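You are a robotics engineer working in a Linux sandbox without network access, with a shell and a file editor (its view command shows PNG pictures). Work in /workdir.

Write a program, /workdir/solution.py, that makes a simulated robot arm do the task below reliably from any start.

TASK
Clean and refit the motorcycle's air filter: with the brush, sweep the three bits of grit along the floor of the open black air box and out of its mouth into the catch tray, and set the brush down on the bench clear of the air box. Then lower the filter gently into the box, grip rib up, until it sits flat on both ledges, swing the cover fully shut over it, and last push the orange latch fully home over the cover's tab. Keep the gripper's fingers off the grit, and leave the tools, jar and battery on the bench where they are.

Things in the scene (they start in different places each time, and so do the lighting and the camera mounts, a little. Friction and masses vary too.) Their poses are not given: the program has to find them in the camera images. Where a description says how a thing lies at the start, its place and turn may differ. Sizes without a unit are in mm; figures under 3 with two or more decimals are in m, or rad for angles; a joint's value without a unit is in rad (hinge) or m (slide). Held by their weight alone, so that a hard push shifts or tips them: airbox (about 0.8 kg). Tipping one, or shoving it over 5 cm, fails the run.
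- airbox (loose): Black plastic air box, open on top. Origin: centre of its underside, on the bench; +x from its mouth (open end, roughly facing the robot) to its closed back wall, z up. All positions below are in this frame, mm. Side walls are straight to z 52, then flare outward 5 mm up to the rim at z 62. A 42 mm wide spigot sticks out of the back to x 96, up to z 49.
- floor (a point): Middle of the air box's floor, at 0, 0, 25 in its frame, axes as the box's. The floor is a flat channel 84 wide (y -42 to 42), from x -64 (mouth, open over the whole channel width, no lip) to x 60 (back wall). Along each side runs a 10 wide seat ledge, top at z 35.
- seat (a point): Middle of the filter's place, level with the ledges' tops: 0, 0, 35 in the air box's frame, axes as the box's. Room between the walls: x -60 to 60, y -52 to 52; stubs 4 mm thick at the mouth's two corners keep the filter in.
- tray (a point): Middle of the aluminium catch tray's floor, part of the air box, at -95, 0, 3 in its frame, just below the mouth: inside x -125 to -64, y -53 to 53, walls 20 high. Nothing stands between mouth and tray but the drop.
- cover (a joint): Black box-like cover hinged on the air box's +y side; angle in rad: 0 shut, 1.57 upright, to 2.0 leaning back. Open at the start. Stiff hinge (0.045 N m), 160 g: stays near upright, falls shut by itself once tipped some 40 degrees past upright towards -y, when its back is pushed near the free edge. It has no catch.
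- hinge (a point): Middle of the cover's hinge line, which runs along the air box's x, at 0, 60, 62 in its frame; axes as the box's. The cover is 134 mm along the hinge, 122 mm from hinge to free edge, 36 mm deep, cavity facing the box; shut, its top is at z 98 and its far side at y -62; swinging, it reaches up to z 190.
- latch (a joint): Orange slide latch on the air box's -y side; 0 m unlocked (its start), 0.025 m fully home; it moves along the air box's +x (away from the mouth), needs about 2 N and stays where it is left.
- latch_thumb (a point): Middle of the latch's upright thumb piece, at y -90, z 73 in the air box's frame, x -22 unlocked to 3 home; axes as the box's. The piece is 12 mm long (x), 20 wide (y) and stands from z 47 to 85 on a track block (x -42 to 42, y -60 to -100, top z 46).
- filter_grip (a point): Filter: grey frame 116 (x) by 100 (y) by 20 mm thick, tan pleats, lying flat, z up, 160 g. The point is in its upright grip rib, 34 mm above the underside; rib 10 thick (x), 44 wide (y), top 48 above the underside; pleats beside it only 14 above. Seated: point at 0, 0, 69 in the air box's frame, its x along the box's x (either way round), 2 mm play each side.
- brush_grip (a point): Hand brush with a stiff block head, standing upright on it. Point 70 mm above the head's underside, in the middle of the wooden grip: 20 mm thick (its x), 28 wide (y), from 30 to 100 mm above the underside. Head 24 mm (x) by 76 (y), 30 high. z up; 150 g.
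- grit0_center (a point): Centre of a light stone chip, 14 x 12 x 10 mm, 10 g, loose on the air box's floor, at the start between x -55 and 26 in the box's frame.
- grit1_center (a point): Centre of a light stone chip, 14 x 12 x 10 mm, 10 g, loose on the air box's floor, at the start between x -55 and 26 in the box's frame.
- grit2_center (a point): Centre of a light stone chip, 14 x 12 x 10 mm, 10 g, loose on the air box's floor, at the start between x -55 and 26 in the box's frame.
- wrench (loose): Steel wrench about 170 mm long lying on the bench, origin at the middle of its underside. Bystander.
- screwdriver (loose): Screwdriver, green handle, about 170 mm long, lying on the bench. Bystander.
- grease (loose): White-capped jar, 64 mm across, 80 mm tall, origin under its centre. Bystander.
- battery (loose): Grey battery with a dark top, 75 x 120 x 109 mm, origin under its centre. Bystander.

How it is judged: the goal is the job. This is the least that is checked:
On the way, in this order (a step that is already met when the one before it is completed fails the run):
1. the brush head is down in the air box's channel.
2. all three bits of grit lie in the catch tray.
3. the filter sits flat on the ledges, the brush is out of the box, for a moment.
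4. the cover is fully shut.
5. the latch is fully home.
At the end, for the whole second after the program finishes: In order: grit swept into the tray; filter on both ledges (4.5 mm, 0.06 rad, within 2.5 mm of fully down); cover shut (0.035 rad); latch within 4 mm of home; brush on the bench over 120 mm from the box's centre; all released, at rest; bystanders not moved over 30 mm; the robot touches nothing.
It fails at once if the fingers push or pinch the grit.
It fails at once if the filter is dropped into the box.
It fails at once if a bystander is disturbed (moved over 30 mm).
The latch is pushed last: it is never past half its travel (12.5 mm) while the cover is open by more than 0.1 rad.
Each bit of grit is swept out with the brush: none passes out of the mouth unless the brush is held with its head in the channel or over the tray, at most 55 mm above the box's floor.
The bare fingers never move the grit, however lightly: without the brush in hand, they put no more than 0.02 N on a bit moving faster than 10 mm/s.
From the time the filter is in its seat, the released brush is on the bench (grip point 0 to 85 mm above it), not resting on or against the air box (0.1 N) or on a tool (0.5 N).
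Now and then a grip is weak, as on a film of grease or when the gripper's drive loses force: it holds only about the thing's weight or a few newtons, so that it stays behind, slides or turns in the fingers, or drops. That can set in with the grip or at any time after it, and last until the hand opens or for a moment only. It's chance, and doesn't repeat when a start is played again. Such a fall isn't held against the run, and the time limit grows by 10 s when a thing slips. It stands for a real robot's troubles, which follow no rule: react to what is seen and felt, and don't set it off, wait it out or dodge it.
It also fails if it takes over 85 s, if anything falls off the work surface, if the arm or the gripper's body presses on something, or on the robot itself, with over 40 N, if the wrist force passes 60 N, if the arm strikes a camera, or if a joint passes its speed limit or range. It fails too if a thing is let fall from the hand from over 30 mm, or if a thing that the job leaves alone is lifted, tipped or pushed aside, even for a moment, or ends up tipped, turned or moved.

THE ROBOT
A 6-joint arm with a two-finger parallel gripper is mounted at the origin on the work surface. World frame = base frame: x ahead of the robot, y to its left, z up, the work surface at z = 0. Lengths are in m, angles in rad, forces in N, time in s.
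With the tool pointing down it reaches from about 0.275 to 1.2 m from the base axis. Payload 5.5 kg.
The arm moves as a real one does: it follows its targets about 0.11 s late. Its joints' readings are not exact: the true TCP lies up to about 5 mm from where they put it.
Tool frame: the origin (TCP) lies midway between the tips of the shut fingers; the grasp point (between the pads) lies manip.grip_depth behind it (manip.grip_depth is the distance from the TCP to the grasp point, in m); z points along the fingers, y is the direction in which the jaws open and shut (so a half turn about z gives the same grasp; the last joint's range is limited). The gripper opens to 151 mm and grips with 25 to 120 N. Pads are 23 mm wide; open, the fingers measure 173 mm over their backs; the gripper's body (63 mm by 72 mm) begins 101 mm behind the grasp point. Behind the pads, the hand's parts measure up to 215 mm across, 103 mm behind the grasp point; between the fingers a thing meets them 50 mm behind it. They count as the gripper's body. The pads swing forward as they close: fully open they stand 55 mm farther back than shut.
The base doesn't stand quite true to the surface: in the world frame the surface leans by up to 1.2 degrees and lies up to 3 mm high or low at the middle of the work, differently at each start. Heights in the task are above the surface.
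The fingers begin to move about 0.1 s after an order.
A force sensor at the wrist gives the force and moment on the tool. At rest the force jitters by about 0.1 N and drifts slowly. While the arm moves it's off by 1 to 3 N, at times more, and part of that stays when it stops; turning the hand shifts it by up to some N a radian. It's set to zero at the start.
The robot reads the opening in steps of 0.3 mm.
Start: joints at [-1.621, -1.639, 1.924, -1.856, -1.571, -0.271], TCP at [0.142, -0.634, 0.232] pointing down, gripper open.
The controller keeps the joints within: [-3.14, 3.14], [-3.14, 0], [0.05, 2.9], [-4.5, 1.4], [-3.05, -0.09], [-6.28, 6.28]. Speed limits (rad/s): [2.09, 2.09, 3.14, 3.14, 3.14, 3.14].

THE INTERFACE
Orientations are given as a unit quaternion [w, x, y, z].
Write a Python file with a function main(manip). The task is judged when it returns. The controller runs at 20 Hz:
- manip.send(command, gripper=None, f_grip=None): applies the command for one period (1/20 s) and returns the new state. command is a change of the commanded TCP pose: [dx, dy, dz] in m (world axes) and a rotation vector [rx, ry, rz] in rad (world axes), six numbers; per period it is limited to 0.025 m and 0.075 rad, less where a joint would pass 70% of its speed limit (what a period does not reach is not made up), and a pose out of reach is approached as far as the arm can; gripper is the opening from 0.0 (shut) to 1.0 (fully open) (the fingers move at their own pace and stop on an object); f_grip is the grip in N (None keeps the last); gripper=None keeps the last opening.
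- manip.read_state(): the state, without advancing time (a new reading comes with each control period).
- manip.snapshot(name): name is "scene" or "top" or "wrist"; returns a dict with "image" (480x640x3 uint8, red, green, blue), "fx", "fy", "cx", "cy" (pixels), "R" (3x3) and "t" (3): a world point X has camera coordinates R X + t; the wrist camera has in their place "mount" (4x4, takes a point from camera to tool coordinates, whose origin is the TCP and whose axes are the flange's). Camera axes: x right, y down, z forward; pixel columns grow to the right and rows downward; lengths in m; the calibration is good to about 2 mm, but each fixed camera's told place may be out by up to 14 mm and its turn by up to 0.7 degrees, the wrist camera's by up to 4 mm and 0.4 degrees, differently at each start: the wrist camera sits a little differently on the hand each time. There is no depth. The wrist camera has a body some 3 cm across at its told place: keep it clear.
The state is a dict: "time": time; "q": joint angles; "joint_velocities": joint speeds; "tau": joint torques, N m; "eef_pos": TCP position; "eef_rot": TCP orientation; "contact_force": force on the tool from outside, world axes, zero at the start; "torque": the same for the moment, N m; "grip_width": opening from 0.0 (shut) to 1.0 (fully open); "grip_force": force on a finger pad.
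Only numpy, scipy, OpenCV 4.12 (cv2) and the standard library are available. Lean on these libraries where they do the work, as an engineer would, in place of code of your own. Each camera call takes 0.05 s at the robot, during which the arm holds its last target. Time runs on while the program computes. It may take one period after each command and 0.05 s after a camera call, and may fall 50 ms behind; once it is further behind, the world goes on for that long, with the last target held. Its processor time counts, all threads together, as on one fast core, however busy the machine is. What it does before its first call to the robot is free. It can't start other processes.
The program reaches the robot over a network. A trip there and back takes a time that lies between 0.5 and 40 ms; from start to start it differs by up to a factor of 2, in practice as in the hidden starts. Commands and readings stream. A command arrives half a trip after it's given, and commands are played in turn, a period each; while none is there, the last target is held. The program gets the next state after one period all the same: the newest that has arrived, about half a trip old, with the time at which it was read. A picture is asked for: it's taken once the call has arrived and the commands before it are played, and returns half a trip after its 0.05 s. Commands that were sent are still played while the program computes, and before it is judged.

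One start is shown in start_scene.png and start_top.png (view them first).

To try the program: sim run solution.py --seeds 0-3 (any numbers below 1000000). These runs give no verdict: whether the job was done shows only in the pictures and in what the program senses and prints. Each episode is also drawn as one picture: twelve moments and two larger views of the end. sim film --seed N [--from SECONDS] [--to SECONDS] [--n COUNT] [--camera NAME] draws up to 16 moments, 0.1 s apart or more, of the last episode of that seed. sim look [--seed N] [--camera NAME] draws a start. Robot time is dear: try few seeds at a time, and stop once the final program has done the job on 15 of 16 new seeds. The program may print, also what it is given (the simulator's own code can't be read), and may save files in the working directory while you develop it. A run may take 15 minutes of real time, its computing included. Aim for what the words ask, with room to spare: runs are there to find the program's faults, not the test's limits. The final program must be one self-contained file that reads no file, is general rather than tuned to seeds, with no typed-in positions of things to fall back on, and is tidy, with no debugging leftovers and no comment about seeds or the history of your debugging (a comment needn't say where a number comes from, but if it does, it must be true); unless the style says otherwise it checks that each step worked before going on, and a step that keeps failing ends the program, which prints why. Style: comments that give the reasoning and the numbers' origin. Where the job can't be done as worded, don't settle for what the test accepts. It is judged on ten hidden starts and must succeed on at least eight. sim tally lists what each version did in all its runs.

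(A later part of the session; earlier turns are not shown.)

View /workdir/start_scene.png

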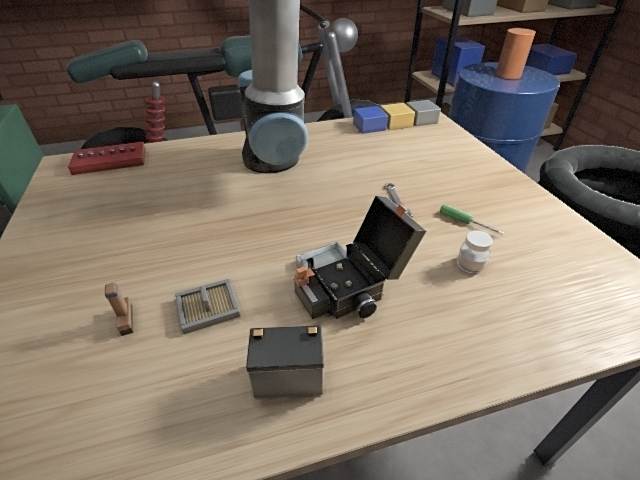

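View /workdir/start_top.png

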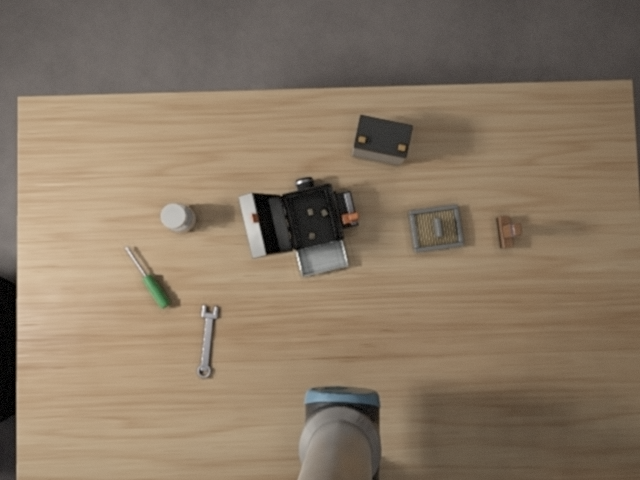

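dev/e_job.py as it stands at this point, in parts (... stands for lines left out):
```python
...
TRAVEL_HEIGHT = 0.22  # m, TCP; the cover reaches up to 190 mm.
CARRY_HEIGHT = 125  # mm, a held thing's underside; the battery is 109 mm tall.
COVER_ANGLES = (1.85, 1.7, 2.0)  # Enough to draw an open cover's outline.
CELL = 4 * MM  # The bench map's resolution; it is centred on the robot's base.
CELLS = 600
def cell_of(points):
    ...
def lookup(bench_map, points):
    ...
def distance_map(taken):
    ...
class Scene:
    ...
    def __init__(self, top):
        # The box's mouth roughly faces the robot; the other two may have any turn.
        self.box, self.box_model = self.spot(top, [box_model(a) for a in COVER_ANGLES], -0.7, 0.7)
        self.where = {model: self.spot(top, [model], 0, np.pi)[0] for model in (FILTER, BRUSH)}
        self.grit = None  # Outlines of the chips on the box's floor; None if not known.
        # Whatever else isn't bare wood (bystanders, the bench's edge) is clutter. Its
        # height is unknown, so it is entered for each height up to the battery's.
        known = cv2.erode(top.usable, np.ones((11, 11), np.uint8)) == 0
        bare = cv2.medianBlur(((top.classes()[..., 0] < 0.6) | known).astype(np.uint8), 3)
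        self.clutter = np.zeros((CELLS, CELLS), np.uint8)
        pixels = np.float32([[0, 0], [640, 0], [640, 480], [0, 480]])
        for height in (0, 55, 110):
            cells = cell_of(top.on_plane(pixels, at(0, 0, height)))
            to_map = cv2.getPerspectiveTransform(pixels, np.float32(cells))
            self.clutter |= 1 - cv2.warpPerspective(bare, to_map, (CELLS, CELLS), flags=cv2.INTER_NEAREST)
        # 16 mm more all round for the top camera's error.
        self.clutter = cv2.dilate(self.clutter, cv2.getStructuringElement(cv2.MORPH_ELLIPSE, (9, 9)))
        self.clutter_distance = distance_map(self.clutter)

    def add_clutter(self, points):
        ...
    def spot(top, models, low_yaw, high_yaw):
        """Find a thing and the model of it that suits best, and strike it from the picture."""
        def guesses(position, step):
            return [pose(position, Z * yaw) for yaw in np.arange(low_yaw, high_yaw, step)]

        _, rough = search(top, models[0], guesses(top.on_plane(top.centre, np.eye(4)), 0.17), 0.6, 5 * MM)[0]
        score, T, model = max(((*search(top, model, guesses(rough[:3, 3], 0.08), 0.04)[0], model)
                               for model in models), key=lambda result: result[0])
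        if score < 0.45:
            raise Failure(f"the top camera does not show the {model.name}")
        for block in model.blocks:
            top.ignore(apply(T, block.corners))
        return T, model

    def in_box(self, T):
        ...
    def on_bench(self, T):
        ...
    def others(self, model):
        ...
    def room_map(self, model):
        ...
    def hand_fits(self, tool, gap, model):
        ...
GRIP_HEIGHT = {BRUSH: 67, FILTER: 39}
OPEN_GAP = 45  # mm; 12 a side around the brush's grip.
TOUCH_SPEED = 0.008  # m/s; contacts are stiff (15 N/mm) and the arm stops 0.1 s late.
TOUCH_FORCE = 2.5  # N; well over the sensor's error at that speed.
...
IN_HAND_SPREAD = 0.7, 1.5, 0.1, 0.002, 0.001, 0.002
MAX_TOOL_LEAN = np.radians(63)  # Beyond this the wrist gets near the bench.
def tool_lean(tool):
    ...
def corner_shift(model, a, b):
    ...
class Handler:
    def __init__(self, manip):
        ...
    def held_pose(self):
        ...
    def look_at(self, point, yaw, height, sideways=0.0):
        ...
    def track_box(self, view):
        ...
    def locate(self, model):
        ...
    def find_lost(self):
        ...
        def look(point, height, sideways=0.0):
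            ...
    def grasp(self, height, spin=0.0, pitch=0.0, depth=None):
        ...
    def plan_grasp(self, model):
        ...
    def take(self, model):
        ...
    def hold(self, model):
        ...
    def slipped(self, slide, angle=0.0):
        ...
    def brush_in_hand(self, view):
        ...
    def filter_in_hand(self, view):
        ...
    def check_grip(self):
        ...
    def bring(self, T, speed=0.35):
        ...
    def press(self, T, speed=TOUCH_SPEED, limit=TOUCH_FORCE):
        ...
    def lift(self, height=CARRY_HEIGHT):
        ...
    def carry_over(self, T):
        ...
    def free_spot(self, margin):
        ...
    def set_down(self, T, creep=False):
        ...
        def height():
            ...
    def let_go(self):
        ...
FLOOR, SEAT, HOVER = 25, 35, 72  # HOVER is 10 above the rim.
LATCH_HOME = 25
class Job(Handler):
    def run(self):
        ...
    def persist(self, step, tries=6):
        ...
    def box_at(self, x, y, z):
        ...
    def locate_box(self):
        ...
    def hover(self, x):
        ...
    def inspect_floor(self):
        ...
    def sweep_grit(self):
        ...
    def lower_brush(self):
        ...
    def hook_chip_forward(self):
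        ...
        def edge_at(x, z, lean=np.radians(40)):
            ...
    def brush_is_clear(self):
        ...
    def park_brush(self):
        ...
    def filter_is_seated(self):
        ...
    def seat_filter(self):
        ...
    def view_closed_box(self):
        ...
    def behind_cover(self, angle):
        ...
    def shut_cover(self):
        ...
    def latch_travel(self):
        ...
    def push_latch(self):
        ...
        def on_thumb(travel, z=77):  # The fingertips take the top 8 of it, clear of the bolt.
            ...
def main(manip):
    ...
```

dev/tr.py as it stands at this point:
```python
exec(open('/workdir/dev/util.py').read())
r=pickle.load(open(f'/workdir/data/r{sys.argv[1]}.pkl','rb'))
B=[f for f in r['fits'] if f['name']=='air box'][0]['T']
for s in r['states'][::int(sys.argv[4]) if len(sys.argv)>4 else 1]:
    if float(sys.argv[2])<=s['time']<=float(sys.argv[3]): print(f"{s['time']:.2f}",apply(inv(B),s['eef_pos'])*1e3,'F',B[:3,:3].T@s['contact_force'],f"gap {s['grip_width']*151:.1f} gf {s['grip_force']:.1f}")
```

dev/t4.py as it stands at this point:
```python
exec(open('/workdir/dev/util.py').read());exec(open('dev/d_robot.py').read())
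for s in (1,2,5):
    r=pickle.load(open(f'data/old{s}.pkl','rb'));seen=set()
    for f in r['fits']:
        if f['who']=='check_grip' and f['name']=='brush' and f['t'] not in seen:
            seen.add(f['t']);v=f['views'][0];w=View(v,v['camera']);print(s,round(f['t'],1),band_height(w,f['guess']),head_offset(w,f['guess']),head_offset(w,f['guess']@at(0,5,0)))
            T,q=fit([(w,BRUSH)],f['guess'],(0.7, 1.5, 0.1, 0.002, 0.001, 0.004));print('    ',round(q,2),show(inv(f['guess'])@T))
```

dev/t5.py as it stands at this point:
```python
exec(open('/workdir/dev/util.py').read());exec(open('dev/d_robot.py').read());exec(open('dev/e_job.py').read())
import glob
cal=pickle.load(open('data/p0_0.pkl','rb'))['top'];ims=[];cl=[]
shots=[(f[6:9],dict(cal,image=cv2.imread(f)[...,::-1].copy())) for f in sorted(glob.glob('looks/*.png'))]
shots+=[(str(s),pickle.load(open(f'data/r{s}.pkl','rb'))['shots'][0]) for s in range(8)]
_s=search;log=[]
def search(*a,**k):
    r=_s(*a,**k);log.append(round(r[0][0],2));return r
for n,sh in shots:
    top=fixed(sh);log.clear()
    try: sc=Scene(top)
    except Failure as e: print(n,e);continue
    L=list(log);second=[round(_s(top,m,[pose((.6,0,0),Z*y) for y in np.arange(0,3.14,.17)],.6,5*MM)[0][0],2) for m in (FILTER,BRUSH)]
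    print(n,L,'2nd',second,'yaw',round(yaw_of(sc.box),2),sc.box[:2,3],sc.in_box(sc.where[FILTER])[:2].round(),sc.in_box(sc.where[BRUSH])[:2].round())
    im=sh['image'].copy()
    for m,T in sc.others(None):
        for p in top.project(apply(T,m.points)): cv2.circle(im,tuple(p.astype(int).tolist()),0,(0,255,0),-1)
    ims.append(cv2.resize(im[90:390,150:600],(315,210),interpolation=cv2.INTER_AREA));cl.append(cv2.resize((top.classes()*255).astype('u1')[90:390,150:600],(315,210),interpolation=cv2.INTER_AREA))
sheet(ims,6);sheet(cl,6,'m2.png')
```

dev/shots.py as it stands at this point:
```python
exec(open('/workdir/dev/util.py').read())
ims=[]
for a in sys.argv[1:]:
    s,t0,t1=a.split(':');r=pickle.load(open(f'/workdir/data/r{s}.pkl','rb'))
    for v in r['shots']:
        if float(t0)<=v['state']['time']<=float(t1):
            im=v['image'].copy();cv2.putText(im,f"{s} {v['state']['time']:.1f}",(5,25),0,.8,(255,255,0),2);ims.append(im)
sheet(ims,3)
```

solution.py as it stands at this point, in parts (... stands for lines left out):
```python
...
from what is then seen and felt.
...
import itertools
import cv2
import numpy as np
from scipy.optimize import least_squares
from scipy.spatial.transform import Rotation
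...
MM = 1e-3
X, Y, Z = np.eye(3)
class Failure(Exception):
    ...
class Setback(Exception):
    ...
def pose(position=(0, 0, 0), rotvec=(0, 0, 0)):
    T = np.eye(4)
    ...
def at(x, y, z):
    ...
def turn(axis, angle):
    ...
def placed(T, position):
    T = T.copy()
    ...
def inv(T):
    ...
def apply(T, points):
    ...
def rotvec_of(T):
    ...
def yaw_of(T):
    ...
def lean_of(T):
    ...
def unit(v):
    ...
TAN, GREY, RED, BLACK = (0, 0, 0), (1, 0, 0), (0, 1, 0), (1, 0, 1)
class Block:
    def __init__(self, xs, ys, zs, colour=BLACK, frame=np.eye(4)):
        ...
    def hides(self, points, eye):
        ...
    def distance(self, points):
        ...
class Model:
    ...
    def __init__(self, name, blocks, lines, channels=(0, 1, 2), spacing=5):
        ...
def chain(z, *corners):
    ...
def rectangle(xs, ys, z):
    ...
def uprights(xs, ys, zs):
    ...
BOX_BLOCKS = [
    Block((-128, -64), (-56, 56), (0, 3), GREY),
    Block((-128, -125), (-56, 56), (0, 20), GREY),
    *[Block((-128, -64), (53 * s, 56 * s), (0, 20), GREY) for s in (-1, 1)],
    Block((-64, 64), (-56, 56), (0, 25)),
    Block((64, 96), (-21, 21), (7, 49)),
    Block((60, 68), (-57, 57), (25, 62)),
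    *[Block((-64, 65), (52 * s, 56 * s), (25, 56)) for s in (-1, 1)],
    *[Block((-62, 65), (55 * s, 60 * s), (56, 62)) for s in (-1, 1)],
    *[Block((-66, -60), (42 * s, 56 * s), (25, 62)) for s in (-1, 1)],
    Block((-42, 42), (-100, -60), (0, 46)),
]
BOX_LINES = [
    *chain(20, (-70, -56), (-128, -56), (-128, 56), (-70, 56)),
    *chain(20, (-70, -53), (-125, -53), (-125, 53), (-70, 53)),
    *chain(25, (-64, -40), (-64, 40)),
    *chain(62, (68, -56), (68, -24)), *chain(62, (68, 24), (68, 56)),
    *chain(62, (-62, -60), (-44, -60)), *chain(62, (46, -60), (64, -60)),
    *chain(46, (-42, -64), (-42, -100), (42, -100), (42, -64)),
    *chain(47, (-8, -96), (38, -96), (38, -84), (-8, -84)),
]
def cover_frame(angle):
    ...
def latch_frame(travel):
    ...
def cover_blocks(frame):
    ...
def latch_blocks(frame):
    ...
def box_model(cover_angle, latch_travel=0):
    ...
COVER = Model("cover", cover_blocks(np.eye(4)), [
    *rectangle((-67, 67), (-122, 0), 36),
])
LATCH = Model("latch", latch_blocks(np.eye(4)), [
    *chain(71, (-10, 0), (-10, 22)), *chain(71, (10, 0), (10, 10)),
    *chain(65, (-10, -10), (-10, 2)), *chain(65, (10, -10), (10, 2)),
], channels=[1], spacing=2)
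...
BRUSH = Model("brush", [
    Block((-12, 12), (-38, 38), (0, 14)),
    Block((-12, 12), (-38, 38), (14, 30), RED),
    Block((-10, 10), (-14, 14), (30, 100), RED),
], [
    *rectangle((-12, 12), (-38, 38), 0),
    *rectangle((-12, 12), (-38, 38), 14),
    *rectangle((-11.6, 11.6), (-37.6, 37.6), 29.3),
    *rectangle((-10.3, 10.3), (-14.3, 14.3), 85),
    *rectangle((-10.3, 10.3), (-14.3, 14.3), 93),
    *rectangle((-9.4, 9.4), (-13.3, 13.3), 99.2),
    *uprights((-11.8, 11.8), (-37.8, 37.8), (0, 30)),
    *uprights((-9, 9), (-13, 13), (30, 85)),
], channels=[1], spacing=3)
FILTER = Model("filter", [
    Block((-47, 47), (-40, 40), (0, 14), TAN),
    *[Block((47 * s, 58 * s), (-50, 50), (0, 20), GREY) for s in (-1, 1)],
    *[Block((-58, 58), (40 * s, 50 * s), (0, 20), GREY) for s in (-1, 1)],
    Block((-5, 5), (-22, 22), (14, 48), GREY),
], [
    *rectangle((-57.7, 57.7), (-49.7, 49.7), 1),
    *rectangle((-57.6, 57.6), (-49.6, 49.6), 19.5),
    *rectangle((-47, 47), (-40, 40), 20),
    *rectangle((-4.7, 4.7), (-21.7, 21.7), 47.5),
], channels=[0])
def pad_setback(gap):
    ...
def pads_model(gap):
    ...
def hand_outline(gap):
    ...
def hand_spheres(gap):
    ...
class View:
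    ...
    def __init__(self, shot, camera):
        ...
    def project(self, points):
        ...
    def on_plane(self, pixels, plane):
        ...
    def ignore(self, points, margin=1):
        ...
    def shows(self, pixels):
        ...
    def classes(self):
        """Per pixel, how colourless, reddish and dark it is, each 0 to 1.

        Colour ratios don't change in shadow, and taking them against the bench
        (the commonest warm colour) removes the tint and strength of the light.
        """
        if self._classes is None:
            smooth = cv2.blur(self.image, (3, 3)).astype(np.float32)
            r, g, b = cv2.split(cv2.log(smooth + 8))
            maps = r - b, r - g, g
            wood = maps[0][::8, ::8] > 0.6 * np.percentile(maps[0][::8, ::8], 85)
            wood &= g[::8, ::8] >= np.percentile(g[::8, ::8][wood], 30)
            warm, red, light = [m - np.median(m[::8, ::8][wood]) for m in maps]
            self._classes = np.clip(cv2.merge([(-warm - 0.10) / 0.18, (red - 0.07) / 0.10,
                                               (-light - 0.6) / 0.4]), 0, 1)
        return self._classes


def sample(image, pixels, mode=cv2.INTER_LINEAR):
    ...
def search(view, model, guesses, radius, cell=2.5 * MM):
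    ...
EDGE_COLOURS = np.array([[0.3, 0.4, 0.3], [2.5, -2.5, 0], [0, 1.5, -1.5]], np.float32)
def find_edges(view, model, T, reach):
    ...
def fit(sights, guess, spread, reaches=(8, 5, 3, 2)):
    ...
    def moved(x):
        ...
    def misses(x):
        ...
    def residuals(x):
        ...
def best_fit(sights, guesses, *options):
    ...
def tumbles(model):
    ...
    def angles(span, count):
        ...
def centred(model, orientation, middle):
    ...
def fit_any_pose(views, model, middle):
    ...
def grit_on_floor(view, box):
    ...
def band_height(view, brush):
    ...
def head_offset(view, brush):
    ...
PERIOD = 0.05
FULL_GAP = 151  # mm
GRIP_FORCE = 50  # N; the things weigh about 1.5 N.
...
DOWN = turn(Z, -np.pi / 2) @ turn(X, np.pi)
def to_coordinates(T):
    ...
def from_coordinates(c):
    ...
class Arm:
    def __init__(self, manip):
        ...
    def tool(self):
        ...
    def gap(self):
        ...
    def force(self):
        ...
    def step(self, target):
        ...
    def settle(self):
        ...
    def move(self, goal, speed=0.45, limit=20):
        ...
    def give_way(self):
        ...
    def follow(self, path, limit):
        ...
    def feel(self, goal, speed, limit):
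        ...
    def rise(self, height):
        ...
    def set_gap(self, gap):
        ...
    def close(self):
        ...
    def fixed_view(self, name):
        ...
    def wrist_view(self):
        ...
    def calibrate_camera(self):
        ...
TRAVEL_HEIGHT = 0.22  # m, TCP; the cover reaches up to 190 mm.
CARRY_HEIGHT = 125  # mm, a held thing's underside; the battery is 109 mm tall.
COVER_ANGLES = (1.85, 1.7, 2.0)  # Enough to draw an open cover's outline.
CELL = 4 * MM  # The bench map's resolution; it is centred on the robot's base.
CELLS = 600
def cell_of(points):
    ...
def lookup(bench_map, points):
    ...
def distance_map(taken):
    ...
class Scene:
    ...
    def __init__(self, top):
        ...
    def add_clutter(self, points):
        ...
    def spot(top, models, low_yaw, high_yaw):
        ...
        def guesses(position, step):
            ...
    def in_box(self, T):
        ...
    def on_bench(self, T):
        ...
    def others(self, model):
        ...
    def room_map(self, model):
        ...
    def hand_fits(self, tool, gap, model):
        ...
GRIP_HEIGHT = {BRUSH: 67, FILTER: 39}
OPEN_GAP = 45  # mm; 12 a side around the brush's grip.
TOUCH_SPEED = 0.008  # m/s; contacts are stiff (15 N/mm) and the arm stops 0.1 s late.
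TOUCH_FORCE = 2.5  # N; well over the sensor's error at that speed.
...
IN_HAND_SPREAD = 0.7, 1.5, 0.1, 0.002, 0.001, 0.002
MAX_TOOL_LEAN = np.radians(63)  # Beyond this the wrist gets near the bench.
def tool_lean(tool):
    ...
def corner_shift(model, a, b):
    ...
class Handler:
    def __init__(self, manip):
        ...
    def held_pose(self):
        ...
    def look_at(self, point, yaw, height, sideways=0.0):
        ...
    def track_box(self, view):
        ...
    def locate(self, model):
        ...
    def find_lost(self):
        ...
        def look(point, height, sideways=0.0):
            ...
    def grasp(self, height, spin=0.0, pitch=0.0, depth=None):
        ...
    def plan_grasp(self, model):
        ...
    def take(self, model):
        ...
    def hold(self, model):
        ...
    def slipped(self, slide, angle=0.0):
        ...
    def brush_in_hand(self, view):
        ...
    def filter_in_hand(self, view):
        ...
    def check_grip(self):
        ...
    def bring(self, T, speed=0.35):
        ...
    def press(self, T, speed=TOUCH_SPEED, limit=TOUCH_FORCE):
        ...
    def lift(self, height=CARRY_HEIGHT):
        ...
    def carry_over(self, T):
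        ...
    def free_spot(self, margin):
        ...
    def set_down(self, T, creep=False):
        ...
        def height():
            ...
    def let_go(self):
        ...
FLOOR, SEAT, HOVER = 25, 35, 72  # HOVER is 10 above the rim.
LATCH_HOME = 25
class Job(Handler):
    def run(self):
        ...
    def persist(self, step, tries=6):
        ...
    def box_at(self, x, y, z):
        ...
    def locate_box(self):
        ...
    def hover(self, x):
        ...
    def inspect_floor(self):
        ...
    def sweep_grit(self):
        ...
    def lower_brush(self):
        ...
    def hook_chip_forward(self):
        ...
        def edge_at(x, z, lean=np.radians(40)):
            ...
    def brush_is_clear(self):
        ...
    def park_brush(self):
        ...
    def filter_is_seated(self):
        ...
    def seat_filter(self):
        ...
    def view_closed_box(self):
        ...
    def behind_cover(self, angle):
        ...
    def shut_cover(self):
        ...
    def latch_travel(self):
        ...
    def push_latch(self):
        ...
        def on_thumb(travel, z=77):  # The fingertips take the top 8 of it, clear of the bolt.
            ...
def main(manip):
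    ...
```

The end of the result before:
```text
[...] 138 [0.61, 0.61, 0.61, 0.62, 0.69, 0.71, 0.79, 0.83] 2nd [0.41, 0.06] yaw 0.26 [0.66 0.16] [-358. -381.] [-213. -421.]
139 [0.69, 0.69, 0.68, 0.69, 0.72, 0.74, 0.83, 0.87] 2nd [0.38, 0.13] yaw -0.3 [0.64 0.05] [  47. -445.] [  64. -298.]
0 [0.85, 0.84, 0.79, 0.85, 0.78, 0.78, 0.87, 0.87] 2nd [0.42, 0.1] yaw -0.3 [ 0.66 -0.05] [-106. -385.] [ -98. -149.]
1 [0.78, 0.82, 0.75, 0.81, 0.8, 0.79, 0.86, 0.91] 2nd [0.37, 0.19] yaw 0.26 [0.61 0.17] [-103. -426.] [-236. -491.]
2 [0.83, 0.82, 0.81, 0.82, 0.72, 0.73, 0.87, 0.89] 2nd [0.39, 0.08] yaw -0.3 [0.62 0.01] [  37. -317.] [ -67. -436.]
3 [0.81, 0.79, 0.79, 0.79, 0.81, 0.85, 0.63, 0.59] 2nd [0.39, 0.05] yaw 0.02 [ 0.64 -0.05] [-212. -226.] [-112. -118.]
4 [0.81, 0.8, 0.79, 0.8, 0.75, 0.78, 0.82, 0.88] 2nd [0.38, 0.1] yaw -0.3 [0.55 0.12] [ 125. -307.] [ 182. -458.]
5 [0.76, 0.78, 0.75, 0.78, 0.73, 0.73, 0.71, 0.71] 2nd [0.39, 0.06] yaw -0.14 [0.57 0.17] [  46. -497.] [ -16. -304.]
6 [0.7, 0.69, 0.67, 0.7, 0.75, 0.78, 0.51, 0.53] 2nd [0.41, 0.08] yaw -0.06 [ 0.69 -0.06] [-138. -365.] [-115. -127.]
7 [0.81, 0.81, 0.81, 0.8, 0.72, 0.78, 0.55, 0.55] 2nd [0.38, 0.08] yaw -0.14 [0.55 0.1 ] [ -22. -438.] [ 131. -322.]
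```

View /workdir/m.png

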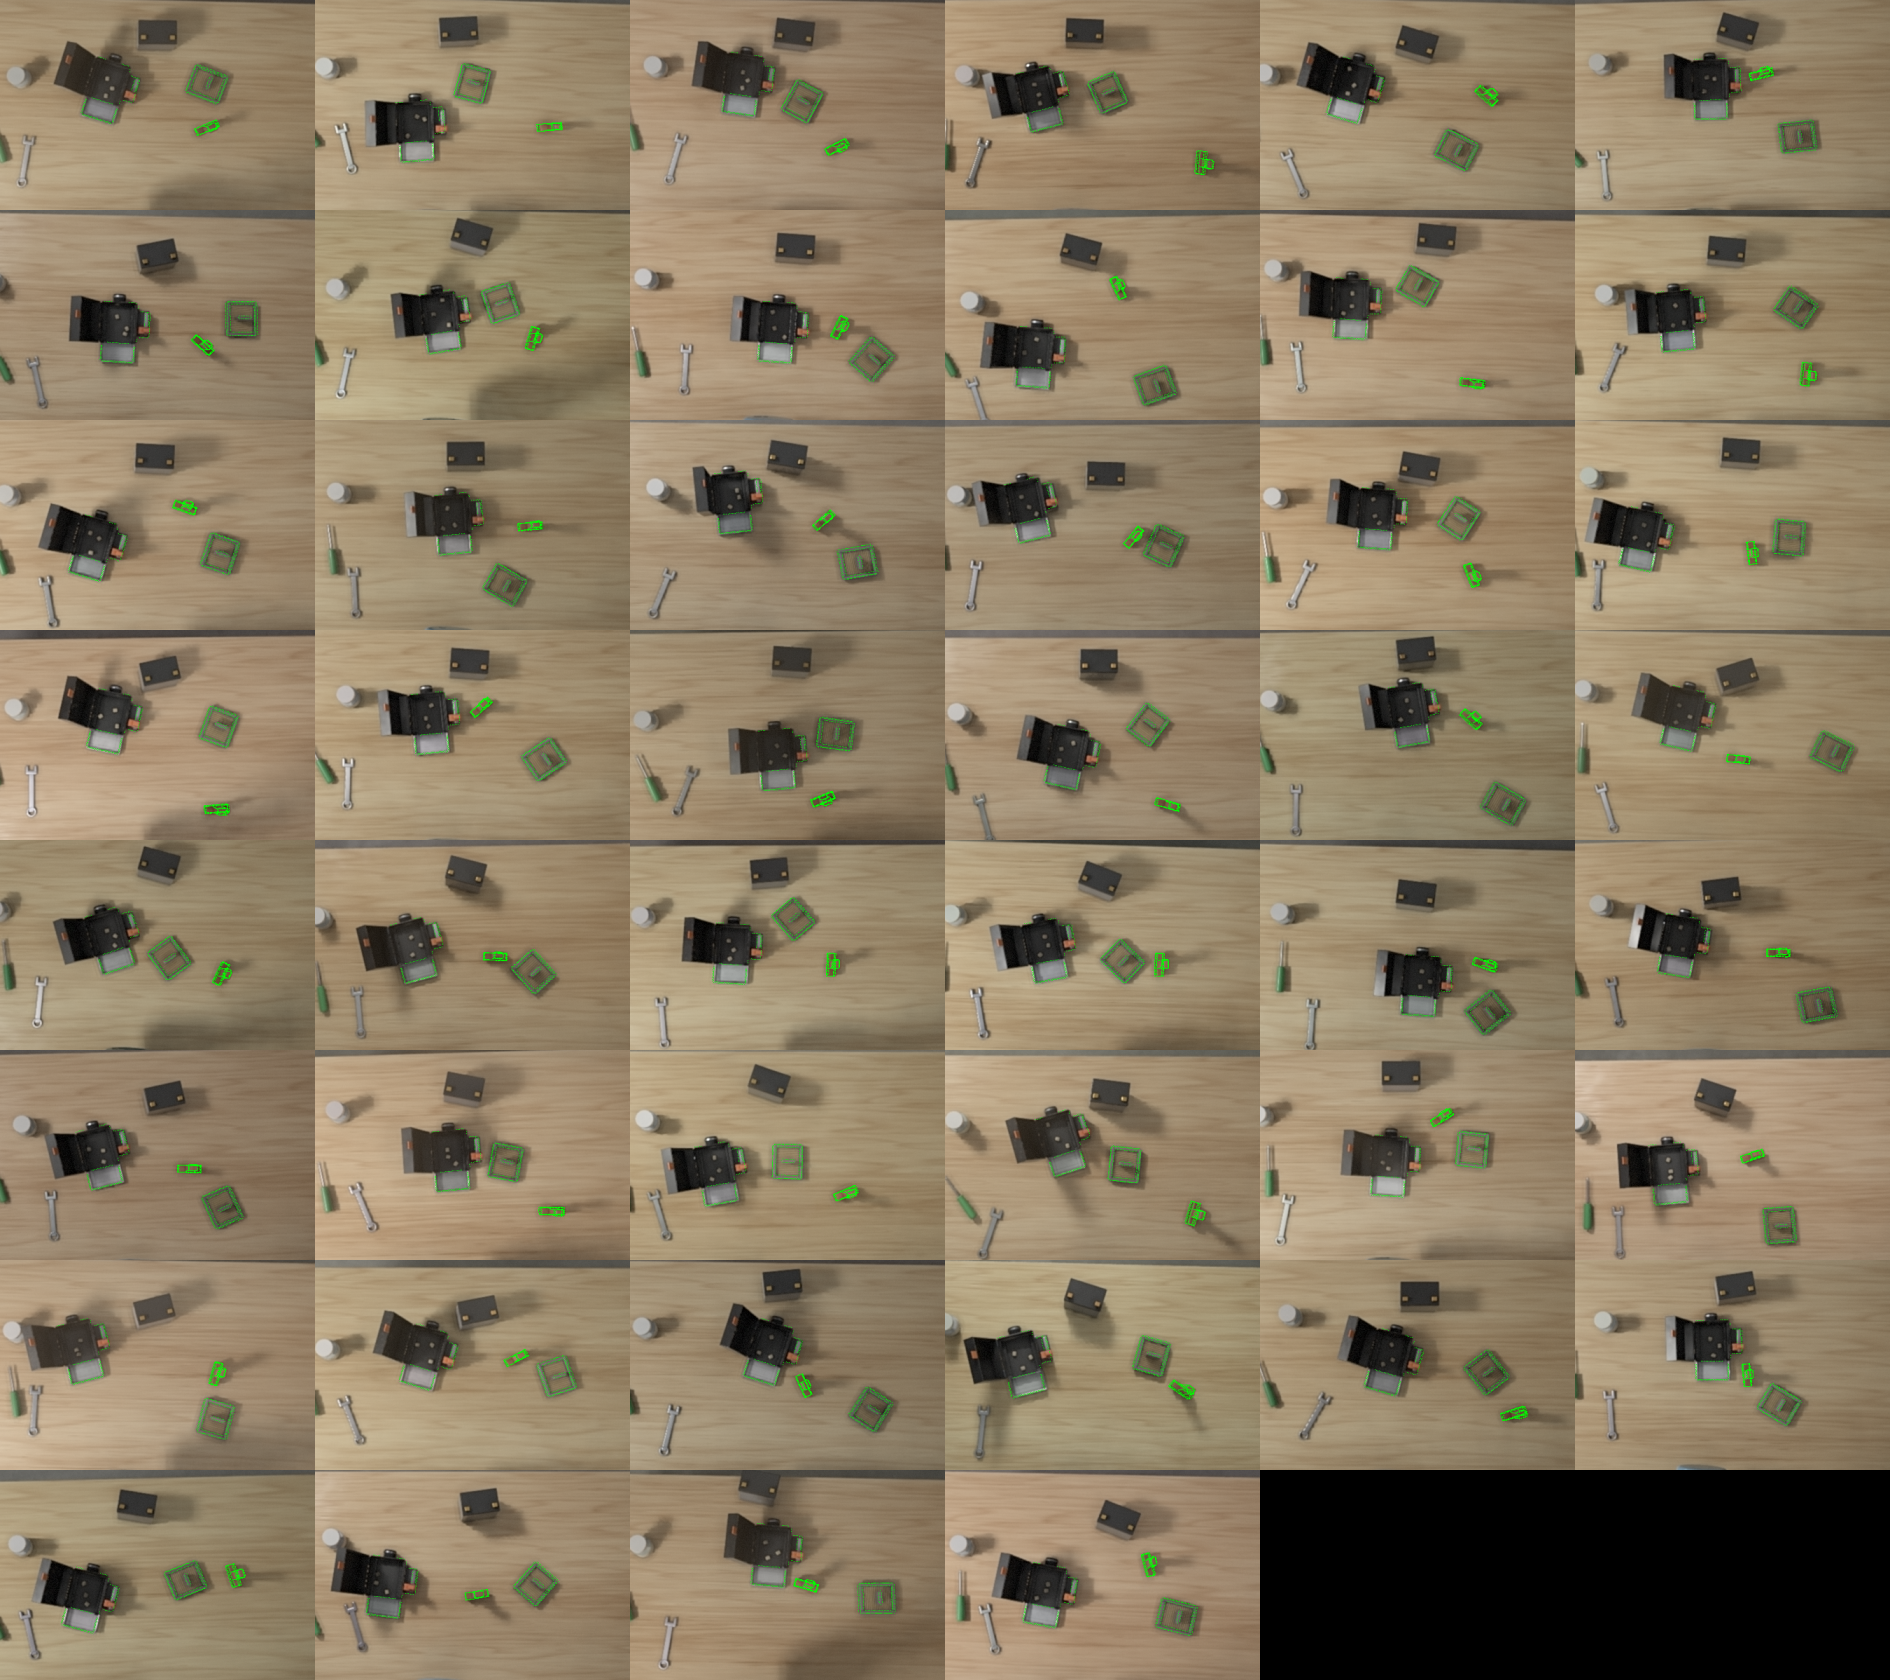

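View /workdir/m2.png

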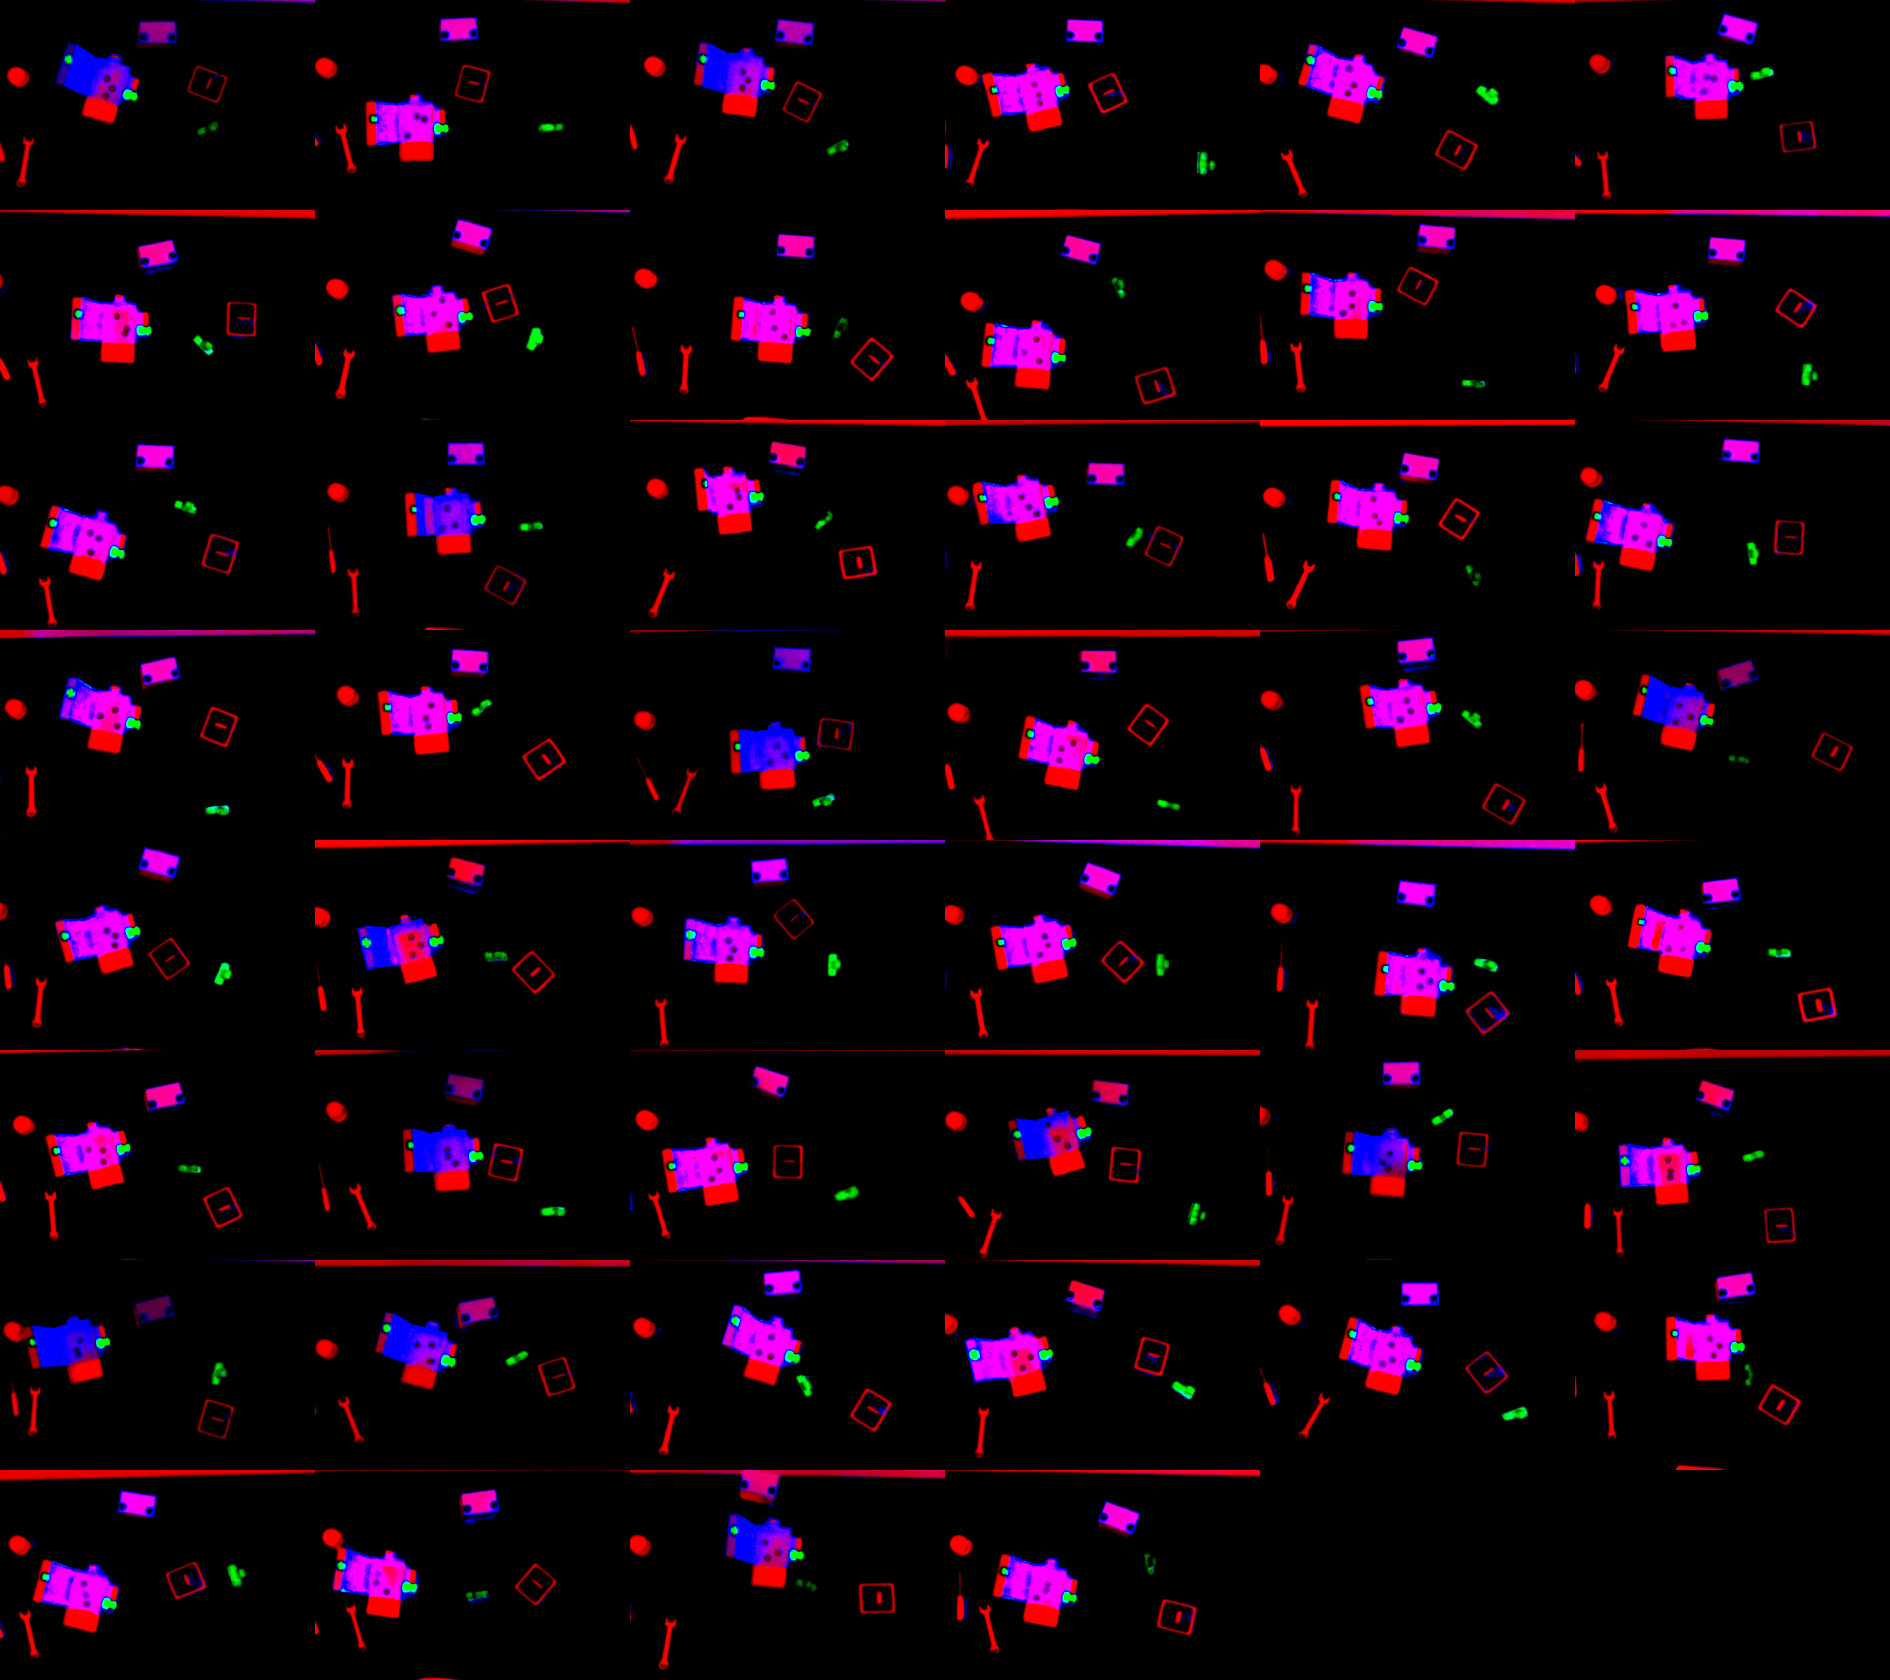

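```bash
cd /workdir; python3 - <<'E'
exec(open('dev/ed.py').read())
sub(V,"            maps = r - b","        return self._classes",'''            warm = (r - b)[::8, ::8]
            wood = warm > 0.6 * np.percentile(warm, 85)
            wood &= g[::8, ::8] >= np.percentile(g[::8, ::8][wood], 30)
            yellow, red, light = [m - np.median(m[::8, ::8][wood]) for m in (g - b, r - g, g)]
            self._classes = np.clip(cv2.merge([(-yellow - P[0] * red - P[1]) / P[2], (red - P[3] * yellow - P[4]) / P[5],
                                               (-light - 0.5) / 0.35]), 0, 1)
''')
rep(J,'''        self.where = {model''','''        # The orange tab, wherever the cover's angle puts it, must not pass for the brush.
        tab = [cover_blocks(cover_frame(angle))[1].corners for angle in (1.6, 1.8, 2.05)]
        top.ignore(apply(self.box, np.vstack(tab)), margin=5)
        self.where = {model''')
rep(J,"top.ignore(apply(T, block.corners))","top.ignore(apply(T, block.corners), margin=4 if block.colour == RED else 1)")
rep(J,"(top.classes()[..., 0] < 0.6)","(top.classes()[..., ::2].max(2) < 0.7)")
E
cat > dev/t6.py <<'E'
exec(open('/workdir/dev/util.py').read());exec(open('dev/d_robot.py').read());exec(open('dev/e_job.py').read().replace('score < 0.45','score < 0'))
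import glob
cal=pickle.load(open('data/p0_0.pkl','rb'))['top']
shots=[(f[6:9],dict(cal,image=cv2.imread(f)[...,::-1].copy())) for f in sorted(glob.glob('looks/*.png'))]
shots+=[(str(s),pickle.load(open(f'data/r{s}.pkl','rb'))['shots'][0]) for s in range(8)]
_s=search;log=[]
def search(*a,**k):
    r=_s(*a,**k);log.append(r[0][0]);return r
P=eval(sys.argv[1]);o=[]
for n,sh in shots:
    top=fixed(sh);log.clear();sc=Scene(top)
    o.append([log[0],log[4],log[6]]+[_s(top,m,[pose((.6,0,0),Z*y) for y in np.arange(0,3.14,.17)],.6,5*MM)[0][0] for m in (FILTER,BRUSH)])
o=np.array(o);print(P,'min',o.min(0)[:3],'max2',o.max(0)[3:],'margins',np.sort(o[:,1]-o[:,3])[:3],np.sort(o[:,2]-o[:,4])[:3],[shots[i][0] for i in ((o[:,1]-o[:,3]).argmin(),(o[:,2]-o[:,4]).argmin())])
E
export OMP_NUM_THREADS=1; for p in "(1,.05,.14,0,.035,.07)" "(0,.03,.1,.5,.035,.07)" "(.5,.03,.1,.3,.025,.06)" "(0,.015,.07,.7,.03,.07)"; do python3 dev/t6.py $p & done; wait; python3 -c "
import cv2,numpy as np
cv2.imwrite('m.png',np.hstack([cv2.imread(f'looks/{s}.png') for s in (116,122)]))"
```

View /workdir/m.png

```text
(1, 0.05, 0.14, 0, 0.035, 0.07) min [0.67 0.68 0.76] max2 [0.46 0.69] margins [0.32 0.4  0.4 ] [0.14 0.16 0.19] ['116', '122']
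(0, 0.015, 0.07, 0.7, 0.03, 0.07) min [0.72 0.78 0.73] max2 [0.51 0.72] margins [0.32 0.34 0.37] [0.06 0.13 0.13] ['129', '4']
(0.5, 0.03, 0.1, 0.3, 0.025, 0.06) min [0.7  0.75 0.72] max2 [0.49 0.7 ] margins [0.35 0.39 0.39] [0.19 0.21 0.24] ['129', '122']
(0, 0.03, 0.1, 0.5, 0.035, 0.07) min [0.68 0.73 0.73] max2 [0.48 0.71] margins [0.37 0.37 0.38] [0.12 0.25 0.26] ['116', '122']
```

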